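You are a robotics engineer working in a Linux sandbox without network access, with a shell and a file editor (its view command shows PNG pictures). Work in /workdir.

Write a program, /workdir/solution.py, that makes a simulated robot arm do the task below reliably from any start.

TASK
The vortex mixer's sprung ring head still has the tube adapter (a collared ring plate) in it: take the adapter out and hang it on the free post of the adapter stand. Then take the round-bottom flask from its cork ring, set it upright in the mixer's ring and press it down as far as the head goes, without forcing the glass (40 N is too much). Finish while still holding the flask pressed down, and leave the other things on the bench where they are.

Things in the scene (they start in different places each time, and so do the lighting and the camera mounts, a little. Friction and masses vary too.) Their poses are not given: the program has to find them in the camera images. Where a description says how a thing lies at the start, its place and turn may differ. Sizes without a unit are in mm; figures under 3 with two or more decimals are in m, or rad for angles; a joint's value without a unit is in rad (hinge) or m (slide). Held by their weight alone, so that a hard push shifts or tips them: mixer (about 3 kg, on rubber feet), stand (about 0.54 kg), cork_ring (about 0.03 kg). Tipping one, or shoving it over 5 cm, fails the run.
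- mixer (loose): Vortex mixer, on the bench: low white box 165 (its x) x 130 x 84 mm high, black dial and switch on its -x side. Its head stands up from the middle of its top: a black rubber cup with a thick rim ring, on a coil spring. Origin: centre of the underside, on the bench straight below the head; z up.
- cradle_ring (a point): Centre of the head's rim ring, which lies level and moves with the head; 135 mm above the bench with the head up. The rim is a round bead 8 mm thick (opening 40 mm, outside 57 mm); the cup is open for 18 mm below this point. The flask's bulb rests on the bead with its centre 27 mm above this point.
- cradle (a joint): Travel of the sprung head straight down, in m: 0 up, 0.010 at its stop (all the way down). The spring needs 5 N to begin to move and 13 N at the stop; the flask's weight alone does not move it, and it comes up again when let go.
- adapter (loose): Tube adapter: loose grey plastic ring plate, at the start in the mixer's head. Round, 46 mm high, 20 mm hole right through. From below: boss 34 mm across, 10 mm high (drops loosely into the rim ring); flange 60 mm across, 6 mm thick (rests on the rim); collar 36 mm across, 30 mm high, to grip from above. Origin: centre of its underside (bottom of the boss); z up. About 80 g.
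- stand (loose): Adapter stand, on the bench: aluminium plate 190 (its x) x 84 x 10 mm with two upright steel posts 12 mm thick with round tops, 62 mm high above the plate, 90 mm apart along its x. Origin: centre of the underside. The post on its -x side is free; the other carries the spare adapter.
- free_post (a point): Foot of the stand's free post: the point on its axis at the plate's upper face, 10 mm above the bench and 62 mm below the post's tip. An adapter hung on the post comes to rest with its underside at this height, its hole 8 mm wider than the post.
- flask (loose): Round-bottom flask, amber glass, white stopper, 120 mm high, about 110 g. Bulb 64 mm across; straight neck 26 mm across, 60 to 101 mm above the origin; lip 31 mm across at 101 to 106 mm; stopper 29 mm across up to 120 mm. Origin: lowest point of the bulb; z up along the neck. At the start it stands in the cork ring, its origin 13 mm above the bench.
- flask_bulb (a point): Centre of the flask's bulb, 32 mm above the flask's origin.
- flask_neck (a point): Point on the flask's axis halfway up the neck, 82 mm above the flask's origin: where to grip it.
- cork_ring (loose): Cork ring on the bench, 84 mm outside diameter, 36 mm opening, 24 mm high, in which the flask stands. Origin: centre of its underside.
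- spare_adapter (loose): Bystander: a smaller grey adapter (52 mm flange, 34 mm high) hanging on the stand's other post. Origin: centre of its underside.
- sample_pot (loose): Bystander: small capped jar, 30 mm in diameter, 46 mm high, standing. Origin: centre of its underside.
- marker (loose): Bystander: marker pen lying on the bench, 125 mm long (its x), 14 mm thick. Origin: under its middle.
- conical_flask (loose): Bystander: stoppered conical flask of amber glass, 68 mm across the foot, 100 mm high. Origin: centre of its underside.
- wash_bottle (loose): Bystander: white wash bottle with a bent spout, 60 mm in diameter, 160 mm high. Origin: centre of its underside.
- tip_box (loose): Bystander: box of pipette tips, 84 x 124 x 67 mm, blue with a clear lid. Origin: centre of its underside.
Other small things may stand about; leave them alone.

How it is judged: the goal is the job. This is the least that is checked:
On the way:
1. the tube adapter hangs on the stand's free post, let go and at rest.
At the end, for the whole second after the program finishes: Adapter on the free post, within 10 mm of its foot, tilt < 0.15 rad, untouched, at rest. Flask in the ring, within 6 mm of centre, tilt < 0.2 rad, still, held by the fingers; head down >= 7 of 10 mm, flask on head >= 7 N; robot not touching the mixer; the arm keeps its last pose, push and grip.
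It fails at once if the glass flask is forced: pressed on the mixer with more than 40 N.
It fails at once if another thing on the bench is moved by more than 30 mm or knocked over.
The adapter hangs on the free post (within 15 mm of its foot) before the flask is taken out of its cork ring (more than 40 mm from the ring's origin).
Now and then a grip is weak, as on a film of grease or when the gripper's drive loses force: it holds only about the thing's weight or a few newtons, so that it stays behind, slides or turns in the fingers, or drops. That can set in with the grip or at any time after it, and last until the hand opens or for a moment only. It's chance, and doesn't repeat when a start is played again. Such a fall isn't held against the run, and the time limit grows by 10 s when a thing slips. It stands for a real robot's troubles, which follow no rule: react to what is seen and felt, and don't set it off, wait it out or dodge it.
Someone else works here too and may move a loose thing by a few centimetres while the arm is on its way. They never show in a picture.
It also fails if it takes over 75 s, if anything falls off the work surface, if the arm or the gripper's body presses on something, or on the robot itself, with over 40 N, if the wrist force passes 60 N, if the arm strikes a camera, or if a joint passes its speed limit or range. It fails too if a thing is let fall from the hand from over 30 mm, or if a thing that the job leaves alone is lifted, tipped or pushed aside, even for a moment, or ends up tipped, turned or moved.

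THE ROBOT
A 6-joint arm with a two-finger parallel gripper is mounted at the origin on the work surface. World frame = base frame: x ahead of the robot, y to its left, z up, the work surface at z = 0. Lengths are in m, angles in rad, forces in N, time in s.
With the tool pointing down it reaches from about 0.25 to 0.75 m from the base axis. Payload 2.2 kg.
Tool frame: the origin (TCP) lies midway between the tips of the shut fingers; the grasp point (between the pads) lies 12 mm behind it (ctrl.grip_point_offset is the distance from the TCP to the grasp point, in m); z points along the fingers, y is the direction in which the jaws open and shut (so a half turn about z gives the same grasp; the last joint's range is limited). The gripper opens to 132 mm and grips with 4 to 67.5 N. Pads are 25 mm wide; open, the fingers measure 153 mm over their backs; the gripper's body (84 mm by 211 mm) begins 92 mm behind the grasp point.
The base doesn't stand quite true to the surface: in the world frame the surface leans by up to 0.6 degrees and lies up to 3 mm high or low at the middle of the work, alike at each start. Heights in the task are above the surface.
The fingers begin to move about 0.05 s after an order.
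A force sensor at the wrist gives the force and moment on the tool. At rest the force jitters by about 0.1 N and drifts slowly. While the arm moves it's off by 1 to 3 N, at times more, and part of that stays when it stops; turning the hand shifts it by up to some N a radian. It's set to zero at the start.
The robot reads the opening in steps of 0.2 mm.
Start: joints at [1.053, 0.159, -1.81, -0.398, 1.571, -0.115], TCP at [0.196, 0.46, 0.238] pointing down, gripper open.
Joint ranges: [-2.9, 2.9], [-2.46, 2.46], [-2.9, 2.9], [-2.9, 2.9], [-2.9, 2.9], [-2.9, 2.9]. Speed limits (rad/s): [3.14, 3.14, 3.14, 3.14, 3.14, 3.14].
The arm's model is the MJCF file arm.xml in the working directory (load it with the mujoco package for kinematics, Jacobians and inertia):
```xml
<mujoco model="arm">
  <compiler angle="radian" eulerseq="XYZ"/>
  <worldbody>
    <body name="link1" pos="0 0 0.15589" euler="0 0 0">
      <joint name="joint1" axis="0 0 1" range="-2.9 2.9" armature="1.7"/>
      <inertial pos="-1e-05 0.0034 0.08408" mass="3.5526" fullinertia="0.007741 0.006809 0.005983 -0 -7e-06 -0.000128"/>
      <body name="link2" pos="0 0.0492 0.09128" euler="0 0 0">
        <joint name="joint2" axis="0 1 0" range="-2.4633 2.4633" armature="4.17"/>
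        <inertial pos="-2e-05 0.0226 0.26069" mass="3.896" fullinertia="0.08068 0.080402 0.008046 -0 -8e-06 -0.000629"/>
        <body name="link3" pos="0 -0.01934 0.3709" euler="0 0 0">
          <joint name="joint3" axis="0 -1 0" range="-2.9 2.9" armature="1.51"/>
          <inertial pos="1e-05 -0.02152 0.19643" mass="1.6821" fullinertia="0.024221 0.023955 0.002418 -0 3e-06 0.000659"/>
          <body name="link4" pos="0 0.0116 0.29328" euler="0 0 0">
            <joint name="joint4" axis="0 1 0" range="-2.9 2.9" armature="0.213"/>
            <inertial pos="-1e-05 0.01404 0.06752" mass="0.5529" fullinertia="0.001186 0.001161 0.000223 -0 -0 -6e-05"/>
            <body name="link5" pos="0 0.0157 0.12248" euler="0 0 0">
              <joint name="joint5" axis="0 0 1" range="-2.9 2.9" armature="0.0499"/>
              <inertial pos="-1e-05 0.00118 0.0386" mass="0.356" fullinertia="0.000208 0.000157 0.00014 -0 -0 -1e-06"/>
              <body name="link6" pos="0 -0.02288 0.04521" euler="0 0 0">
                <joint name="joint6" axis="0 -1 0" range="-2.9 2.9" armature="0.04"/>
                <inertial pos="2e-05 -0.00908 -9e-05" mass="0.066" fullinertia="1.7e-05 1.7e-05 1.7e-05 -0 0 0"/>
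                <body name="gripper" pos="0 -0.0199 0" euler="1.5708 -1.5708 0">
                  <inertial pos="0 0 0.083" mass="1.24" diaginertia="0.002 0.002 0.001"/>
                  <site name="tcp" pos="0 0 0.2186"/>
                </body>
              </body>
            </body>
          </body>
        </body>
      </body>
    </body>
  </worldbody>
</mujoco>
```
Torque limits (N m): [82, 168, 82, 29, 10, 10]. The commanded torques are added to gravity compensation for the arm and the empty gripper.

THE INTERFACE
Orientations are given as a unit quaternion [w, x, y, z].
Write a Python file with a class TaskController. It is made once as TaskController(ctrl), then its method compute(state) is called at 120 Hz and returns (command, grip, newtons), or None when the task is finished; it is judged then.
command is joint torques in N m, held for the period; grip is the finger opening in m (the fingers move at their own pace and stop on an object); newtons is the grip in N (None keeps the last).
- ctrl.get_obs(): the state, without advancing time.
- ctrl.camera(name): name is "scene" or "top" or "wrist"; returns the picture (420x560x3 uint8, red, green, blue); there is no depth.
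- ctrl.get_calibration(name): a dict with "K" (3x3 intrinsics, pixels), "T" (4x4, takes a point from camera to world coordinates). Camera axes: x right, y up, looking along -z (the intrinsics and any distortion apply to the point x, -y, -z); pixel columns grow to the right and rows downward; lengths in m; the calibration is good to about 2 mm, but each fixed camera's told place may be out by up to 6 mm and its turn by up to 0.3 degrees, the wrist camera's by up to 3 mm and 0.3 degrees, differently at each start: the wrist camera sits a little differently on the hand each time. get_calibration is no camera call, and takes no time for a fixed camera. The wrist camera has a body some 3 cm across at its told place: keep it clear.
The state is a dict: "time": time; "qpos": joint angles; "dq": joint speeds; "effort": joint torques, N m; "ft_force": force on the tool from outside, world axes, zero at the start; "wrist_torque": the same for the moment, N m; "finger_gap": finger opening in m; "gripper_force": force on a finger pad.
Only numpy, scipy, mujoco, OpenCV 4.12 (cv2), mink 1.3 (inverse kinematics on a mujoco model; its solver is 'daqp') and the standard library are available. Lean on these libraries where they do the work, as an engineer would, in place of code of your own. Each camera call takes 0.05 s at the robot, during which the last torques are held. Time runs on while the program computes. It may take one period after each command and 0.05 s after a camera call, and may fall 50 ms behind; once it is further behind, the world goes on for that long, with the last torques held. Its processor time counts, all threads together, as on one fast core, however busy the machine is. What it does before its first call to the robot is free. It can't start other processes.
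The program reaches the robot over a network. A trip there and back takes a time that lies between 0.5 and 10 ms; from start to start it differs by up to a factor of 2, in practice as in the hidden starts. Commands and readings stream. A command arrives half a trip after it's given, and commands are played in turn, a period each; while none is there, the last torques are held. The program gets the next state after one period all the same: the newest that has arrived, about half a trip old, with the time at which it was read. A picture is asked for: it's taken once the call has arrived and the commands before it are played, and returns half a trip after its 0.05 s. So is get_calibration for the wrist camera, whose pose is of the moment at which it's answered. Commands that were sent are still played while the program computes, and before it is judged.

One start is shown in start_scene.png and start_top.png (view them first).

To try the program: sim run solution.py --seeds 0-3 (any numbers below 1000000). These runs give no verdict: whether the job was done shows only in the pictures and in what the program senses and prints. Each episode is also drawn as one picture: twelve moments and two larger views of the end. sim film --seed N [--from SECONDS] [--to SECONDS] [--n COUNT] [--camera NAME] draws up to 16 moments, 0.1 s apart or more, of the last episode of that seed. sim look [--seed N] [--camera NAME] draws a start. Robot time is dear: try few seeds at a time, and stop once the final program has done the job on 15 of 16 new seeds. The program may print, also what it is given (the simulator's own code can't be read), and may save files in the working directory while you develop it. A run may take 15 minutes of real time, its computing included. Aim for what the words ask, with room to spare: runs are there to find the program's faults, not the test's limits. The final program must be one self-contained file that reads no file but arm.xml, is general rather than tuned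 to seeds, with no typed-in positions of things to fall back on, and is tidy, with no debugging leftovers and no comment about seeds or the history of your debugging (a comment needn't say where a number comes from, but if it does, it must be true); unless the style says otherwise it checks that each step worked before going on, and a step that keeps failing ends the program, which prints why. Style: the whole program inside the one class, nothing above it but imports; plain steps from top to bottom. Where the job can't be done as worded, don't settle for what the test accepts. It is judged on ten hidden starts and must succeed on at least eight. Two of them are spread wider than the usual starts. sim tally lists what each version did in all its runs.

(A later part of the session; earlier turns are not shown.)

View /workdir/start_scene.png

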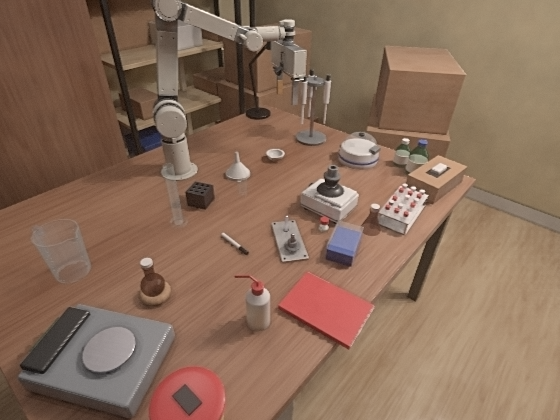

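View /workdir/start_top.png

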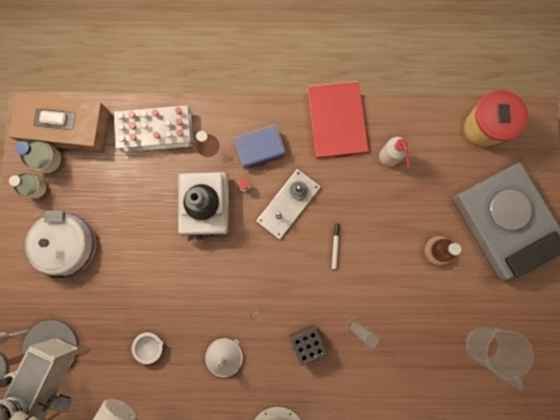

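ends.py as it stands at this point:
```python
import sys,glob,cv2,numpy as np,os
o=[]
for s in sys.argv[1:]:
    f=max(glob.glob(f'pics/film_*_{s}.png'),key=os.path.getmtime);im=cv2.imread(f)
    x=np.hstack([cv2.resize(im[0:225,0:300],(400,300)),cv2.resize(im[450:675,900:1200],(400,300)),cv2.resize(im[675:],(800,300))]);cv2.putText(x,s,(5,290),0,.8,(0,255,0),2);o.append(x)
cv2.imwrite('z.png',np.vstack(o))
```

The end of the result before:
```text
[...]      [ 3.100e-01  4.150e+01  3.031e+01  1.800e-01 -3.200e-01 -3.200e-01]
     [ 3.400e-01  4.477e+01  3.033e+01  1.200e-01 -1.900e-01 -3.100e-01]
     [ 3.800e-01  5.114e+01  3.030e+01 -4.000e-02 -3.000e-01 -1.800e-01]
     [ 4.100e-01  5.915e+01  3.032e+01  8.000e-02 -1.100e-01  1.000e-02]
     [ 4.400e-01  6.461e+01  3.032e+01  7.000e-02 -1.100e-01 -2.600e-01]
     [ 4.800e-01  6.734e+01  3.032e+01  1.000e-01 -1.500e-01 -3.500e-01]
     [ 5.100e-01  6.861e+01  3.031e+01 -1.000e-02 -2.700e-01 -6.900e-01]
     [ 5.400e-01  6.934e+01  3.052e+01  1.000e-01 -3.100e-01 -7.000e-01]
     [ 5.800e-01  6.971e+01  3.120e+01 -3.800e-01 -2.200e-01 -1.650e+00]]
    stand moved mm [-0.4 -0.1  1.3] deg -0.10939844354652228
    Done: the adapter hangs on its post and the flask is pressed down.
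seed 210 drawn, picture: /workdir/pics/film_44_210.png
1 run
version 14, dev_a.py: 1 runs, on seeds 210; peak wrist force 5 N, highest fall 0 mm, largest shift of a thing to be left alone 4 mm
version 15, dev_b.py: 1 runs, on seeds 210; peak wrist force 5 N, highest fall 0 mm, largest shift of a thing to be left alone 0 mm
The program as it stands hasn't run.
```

```bash
cd /workdir && sim run solution.py --seeds 500-503; sim tally | tail -1; python ends.py 500 501 502 503
```

View /workdir/z.png

```text
seed 500: ran (28.22 s, 0.75 s of it while the program computed)
  peaks (forces smoothed over 0.04 s; joint_speed as a share of its limit): {'wrist_N': 21.73, 'joint_speed': 0.57}
  printed:
    Done: the adapter hangs on its post and the flask is pressed down.
seed 501: ran (41.71 s, 1.69 s of it while the program computed)
  peaks (forces smoothed over 0.04 s; joint_speed as a share of its limit): {'wrist_N': 22.43, 'joint_speed': 0.57}
  printed:
    At 28.3 s: the grip does not hold the push.
    At 31.1 s: the flask has moved.
    Done: the adapter hangs on its post and the flask is pressed down.
seed 502: ran (32.67 s, 0.8 s of it while the program computed)
  peaks (forces smoothed over 0.04 s; joint_speed as a share of its limit): {'wrist_N': 21.81, 'joint_speed': 0.57}
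  printed:
    At 9.2 s: the adapter slips in the fingers.
    Done: the adapter hangs on its post and the flask is pressed down.
seed 503: ran (28.2 s, 0.88 s of it while the program computed)
  peaks (forces smoothed over 0.04 s; joint_speed as a share of its limit): {'wrist_N': 21.83, 'joint_speed': 0.57}
  printed:
    Done: the adapter hangs on its post and the flask is pressed down.
seed 500 drawn, picture: /workdir/pics/film_48_500.png
seed 501 drawn, picture: /workdir/pics/film_48_501.png
seed 502 drawn, picture: /workdir/pics/film_48_502.png
seed 503 drawn, picture: /workdir/pics/film_48_503.png
4 run
version 16, solution.py as it stands: 4 runs, on seeds 500-503; peak wrist force 22 N, highest fall 0 mm, largest shift of a thing to be left alone 0 mm
```

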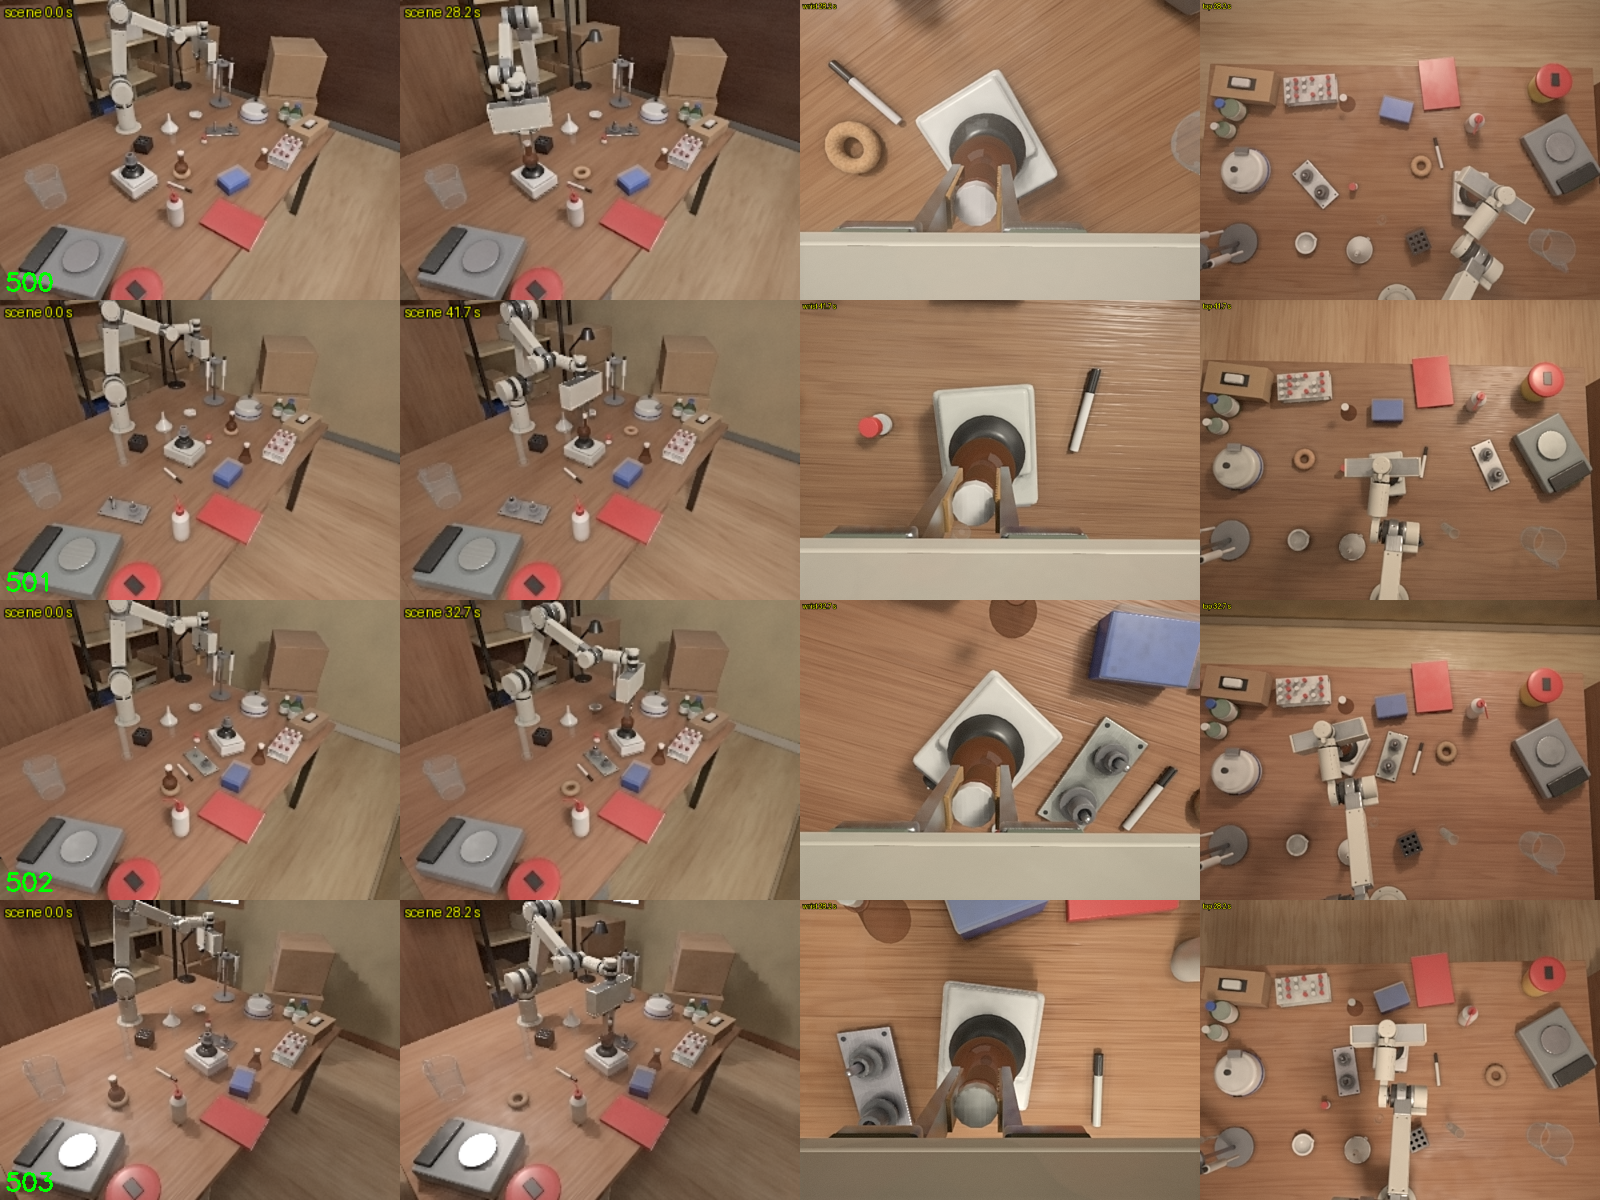

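```bash
cd /workdir && f=$(sim film --seed 501 --from 26.4 --to 33.9 --n 16 --camera wrist| awk '{print $2}'); cp $f a.png
```

View /workdir/a.png

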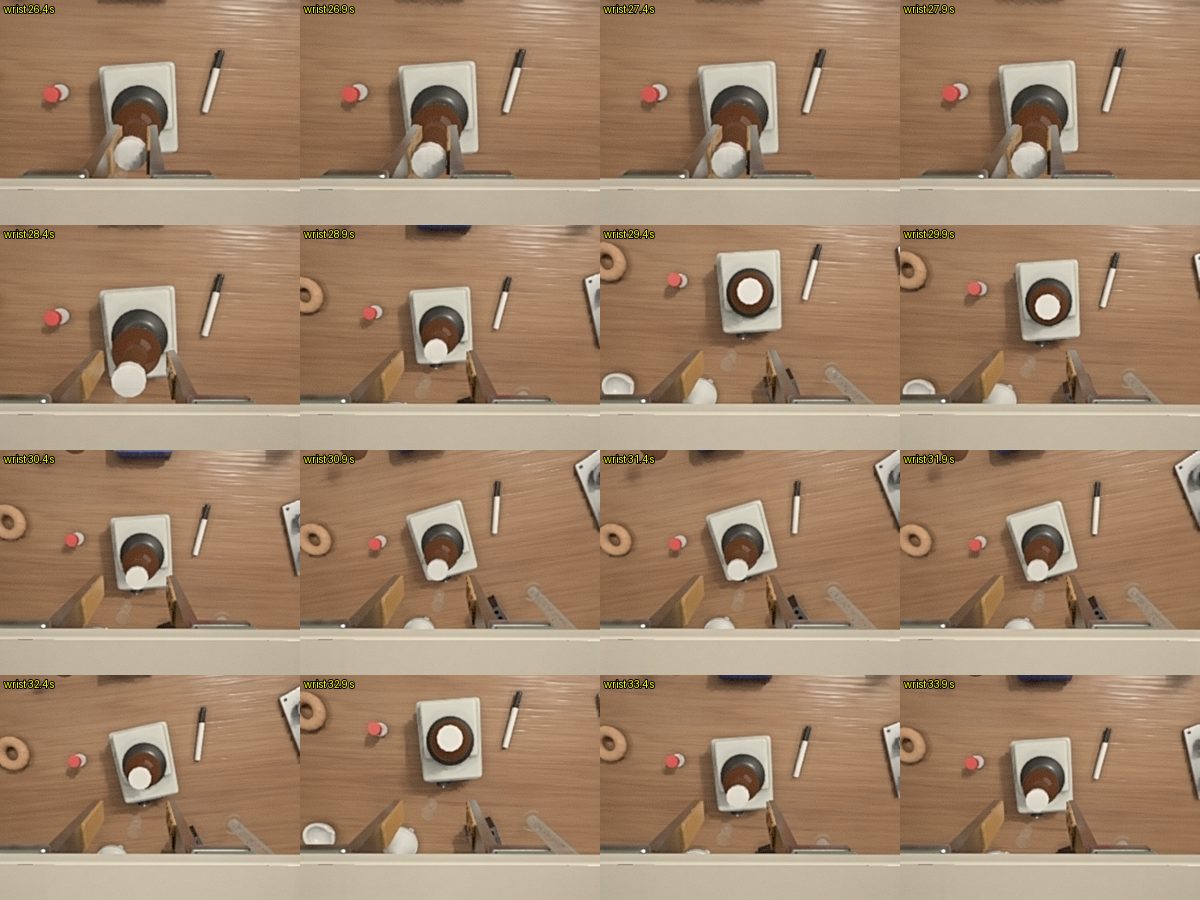

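```bash
cd /workdir && sim run solution.py --seeds 504-509 | grep -v drawn; sim tally | tail -1; python ends.py 504 505 506 507 508 509
```

View /workdir/z.png

```text
seed 504: ran (27.87 s, 0.82 s of it while the program computed)
  peaks (forces smoothed over 0.04 s; joint_speed as a share of its limit): {'wrist_N': 20.62, 'joint_speed': 0.57}
  printed:
    Done: the adapter hangs on its post and the flask is pressed down.
seed 505: ran (28.67 s, 0.96 s of it while the program computed)
  peaks (forces smoothed over 0.04 s; joint_speed as a share of its limit): {'wrist_N': 20.21, 'joint_speed': 0.57}
  printed:
    Done: the adapter hangs on its post and the flask is pressed down.
seed 506: ran (28.53 s, 0.8 s of it while the program computed)
  peaks (forces smoothed over 0.04 s; joint_speed as a share of its limit): {'wrist_N': 22.12, 'joint_speed': 0.57}
  printed:
    Done: the adapter hangs on its post and the flask is pressed down.
seed 507: ran (29.49 s, 0.77 s of it while the program computed)
  peaks (forces smoothed over 0.04 s; joint_speed as a share of its limit): {'wrist_N': 21.63, 'joint_speed': 0.57}
  printed:
    Done: the adapter hangs on its post and the flask is pressed down.
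seed 508: ran (28.71 s, 1.05 s of it while the program computed)
  peaks (forces smoothed over 0.04 s; joint_speed as a share of its limit): {'wrist_N': 23.38, 'joint_speed': 0.57}
  printed:
    Done: the adapter hangs on its post and the flask is pressed down.
seed 509: ran (35.92 s, 1.68 s of it while the program computed)
  peaks (forces smoothed over 0.04 s; joint_speed as a share of its limit): {'wrist_N': 20.13, 'joint_speed': 0.57}
  printed:
    At 14.8 s: the adapter does not hang on the post.
    Done: the adapter hangs on its post and the flask is pressed down.
6 run
version 16, solution.py as it stands: 10 runs, on seeds 500-509; peak wrist force 23 N, highest fall 0 mm, largest shift of a thing to be left alone 0 mm
```

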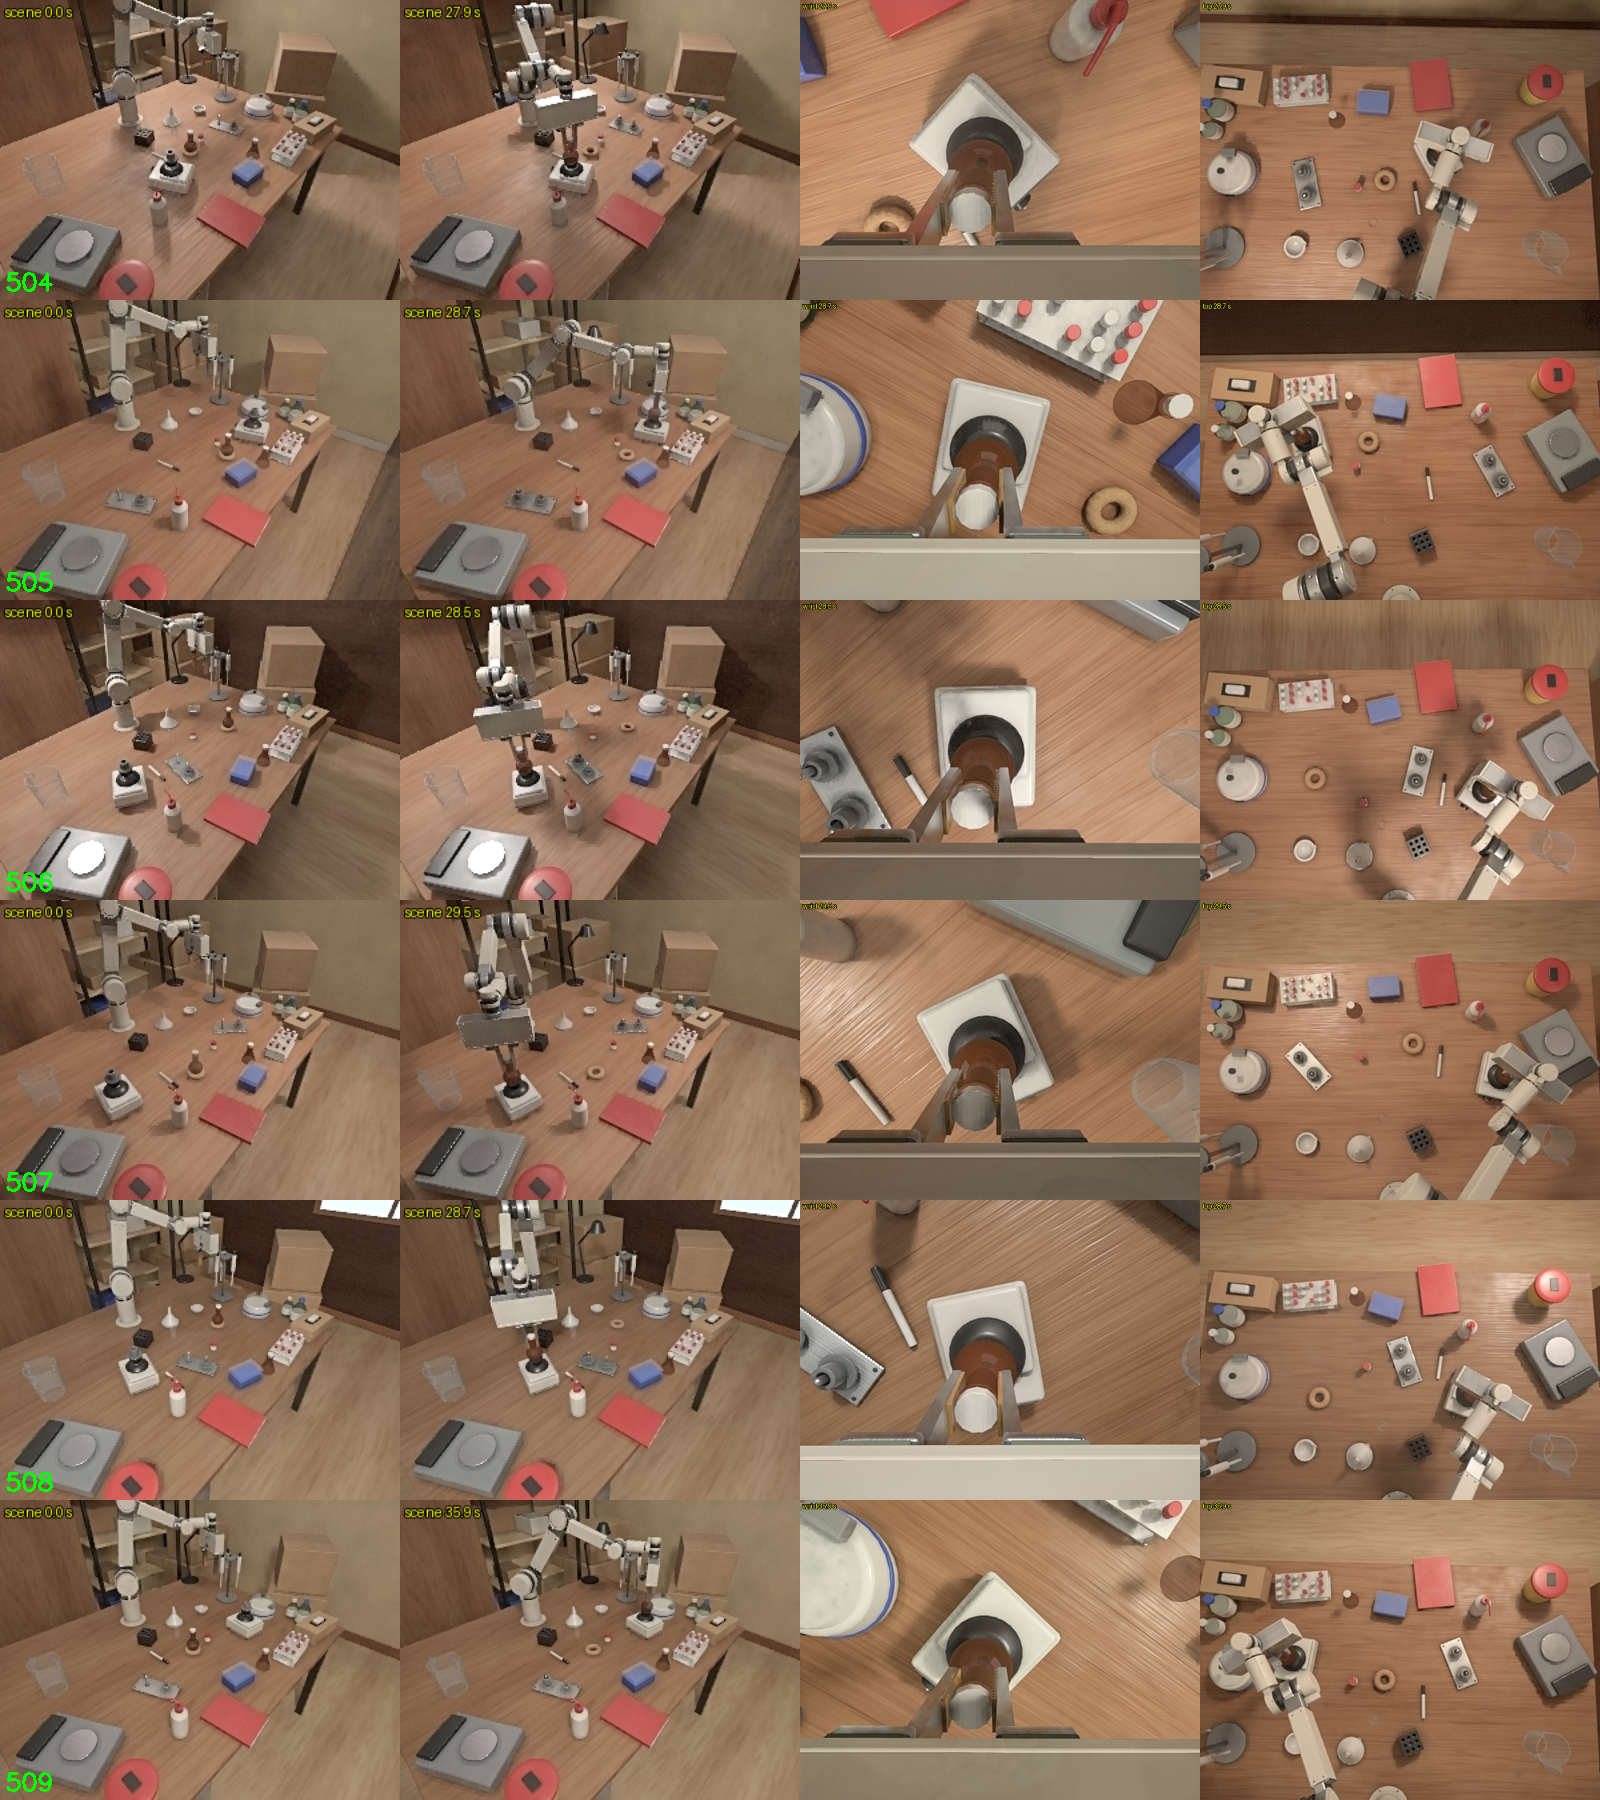

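```bash
cd /workdir && f=$(sim film --seed 509 --from 12.5 --to 23 --n 16 --camera wrist| awk '{print $2}'); cp $f a.png; sim run solution.py --seeds 510-515 | grep -v drawn; sim tally | tail -1; python ends.py 510 511 512 513 514 515
```

View /workdir/a.png

View /workdir/z.png

```text
seed 510: ran (27.64 s, 0.65 s of it while the program computed)
  peaks (forces smoothed over 0.04 s; joint_speed as a share of its limit): {'wrist_N': 22.26, 'joint_speed': 0.57}
  printed:
    Done: the adapter hangs on its post and the flask is pressed down.
seed 511: ran (27.26 s, 0.73 s of it while the program computed)
  peaks (forces smoothed over 0.04 s; joint_speed as a share of its limit): {'wrist_N': 20.75, 'joint_speed': 0.57}
  printed:
    Done: the adapter hangs on its post and the flask is pressed down.
seed 512: ran (28.24 s, 0.82 s of it while the program computed)
  peaks (forces smoothed over 0.04 s; joint_speed as a share of its limit): {'wrist_N': 20.83, 'joint_speed': 0.57}
  printed:
    Done: the adapter hangs on its post and the flask is pressed down.
seed 513: ran (27.9 s, 0.96 s of it while the program computed)
  peaks (forces smoothed over 0.04 s; joint_speed as a share of its limit): {'wrist_N': 21.57, 'joint_speed': 0.57}
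  printed:
    Done: the adapter hangs on its post and the flask is pressed down.
seed 514: ran (27.32 s, 0.92 s of it while the program computed)
  peaks (forces smoothed over 0.04 s; joint_speed as a share of its limit): {'wrist_N': 21.41, 'joint_speed': 0.57}
  printed:
    Done: the adapter hangs on its post and the flask is pressed down.
seed 515: ran (29.06 s, 0.78 s of it while the program computed)
  peaks (forces smoothed over 0.04 s; joint_speed as a share of its limit): {'wrist_N': 22.42, 'joint_speed': 0.57}
  printed:
    Done: the adapter hangs on its post and the flask is pressed down.
6 run
version 16, solution.py as it stands: 16 runs, on seeds 500-515; peak wrist force 23 N, highest fall 0 mm, largest shift of a thing to be left alone 0 mm
```

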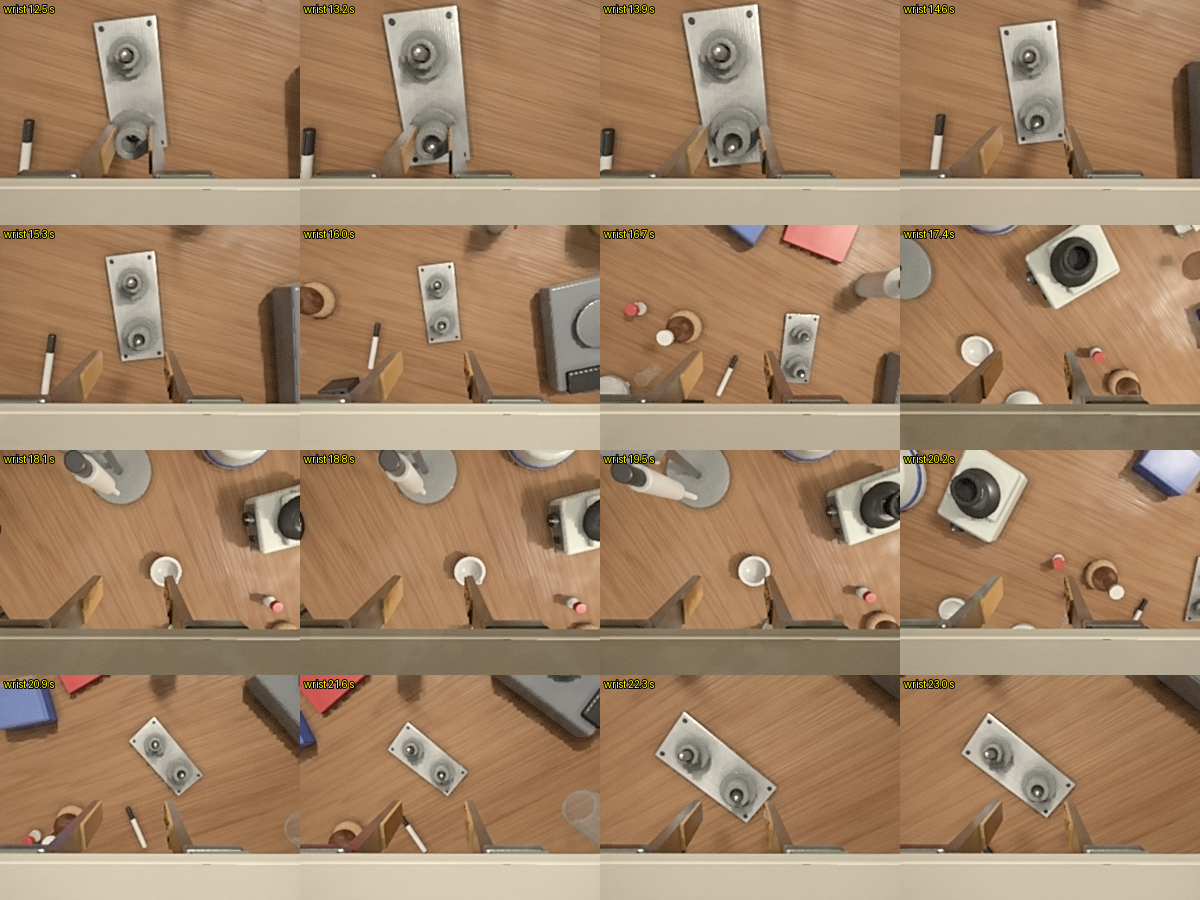

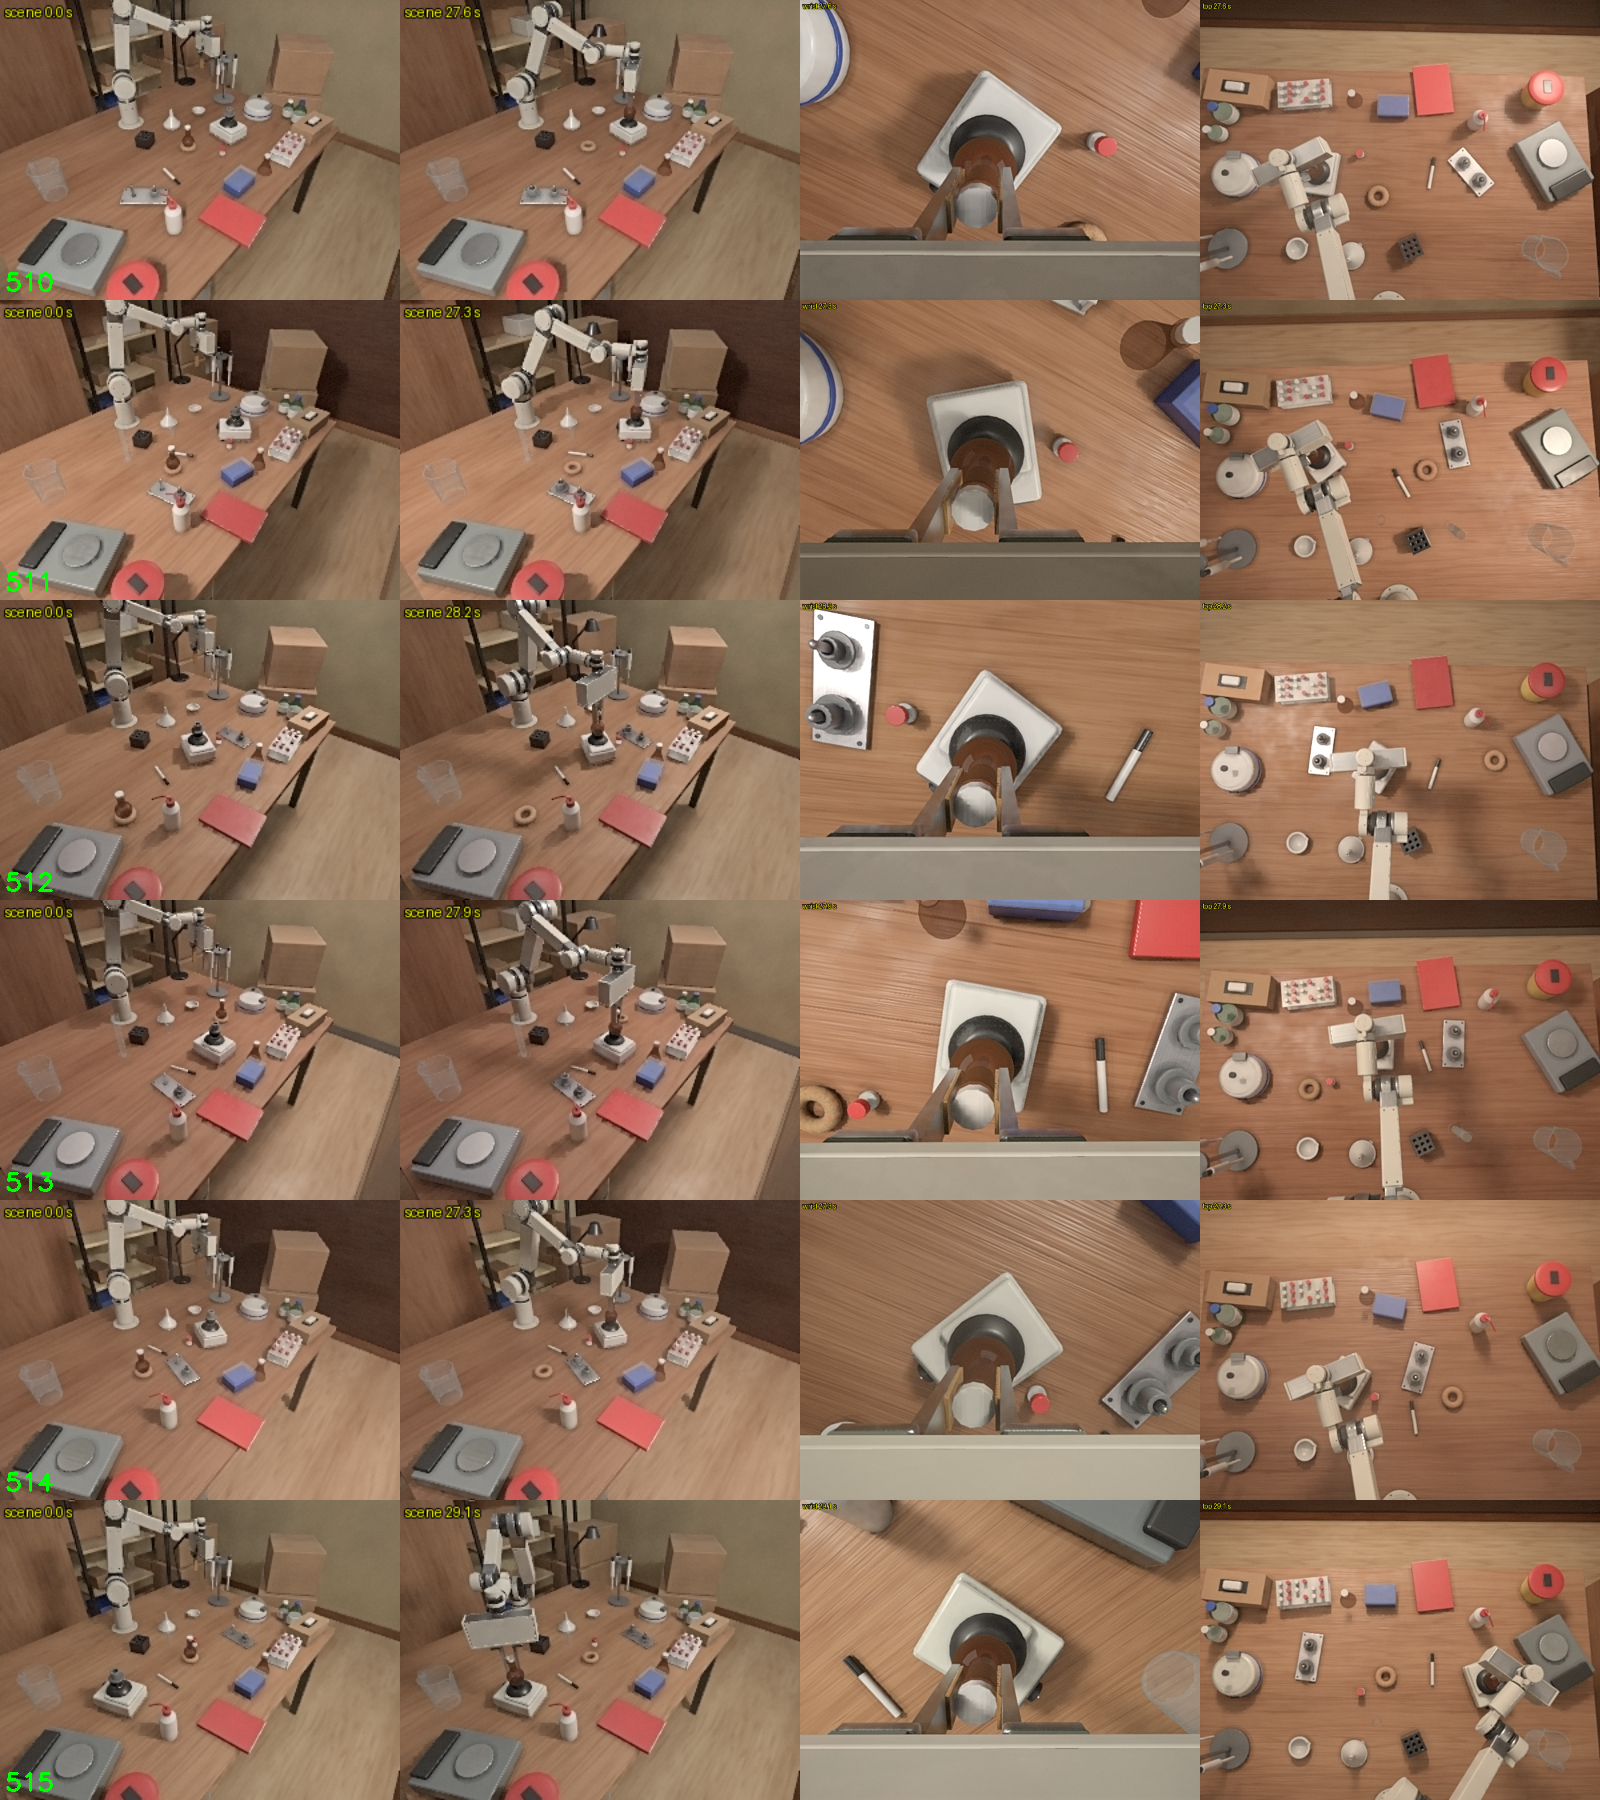

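```bash
cd /workdir && diff v13.py solution.py; grep -n -i -E "seed|debug|open\(|imwrite|print\(" solution.py; python -m py_compile solution.py && sim tally | tail -1
```

```text
289,290c289,293
<         self.held, self.opening = None, self.OPEN
<         yield from self.wait(0.3)
---
>         """Ease the fingers and draw them back before they open wide, so that their tips drag nothing along."""
>         self.held, self.opening = None, self.state["finger_gap"] + 0.005
>         yield from self.move(np.r_[self.goal[:2], self.tcp[2] + 0.004], pace=0.6)
>         self.opening = self.OPEN
>         yield from self.wait(0.25)
86:        print("Done: the adapter hangs on its post and the flask is pressed down.")
95:                print(f"At {self.state['time']:.1f} s: {why}.")
362:            print(f"Giving up: {why}.")
version 16, solution.py as it stands: 16 runs, on seeds 500-515; peak wrist force 23 N, highest fall 0 mm, largest shift of a thing to be left alone 0 mm
```

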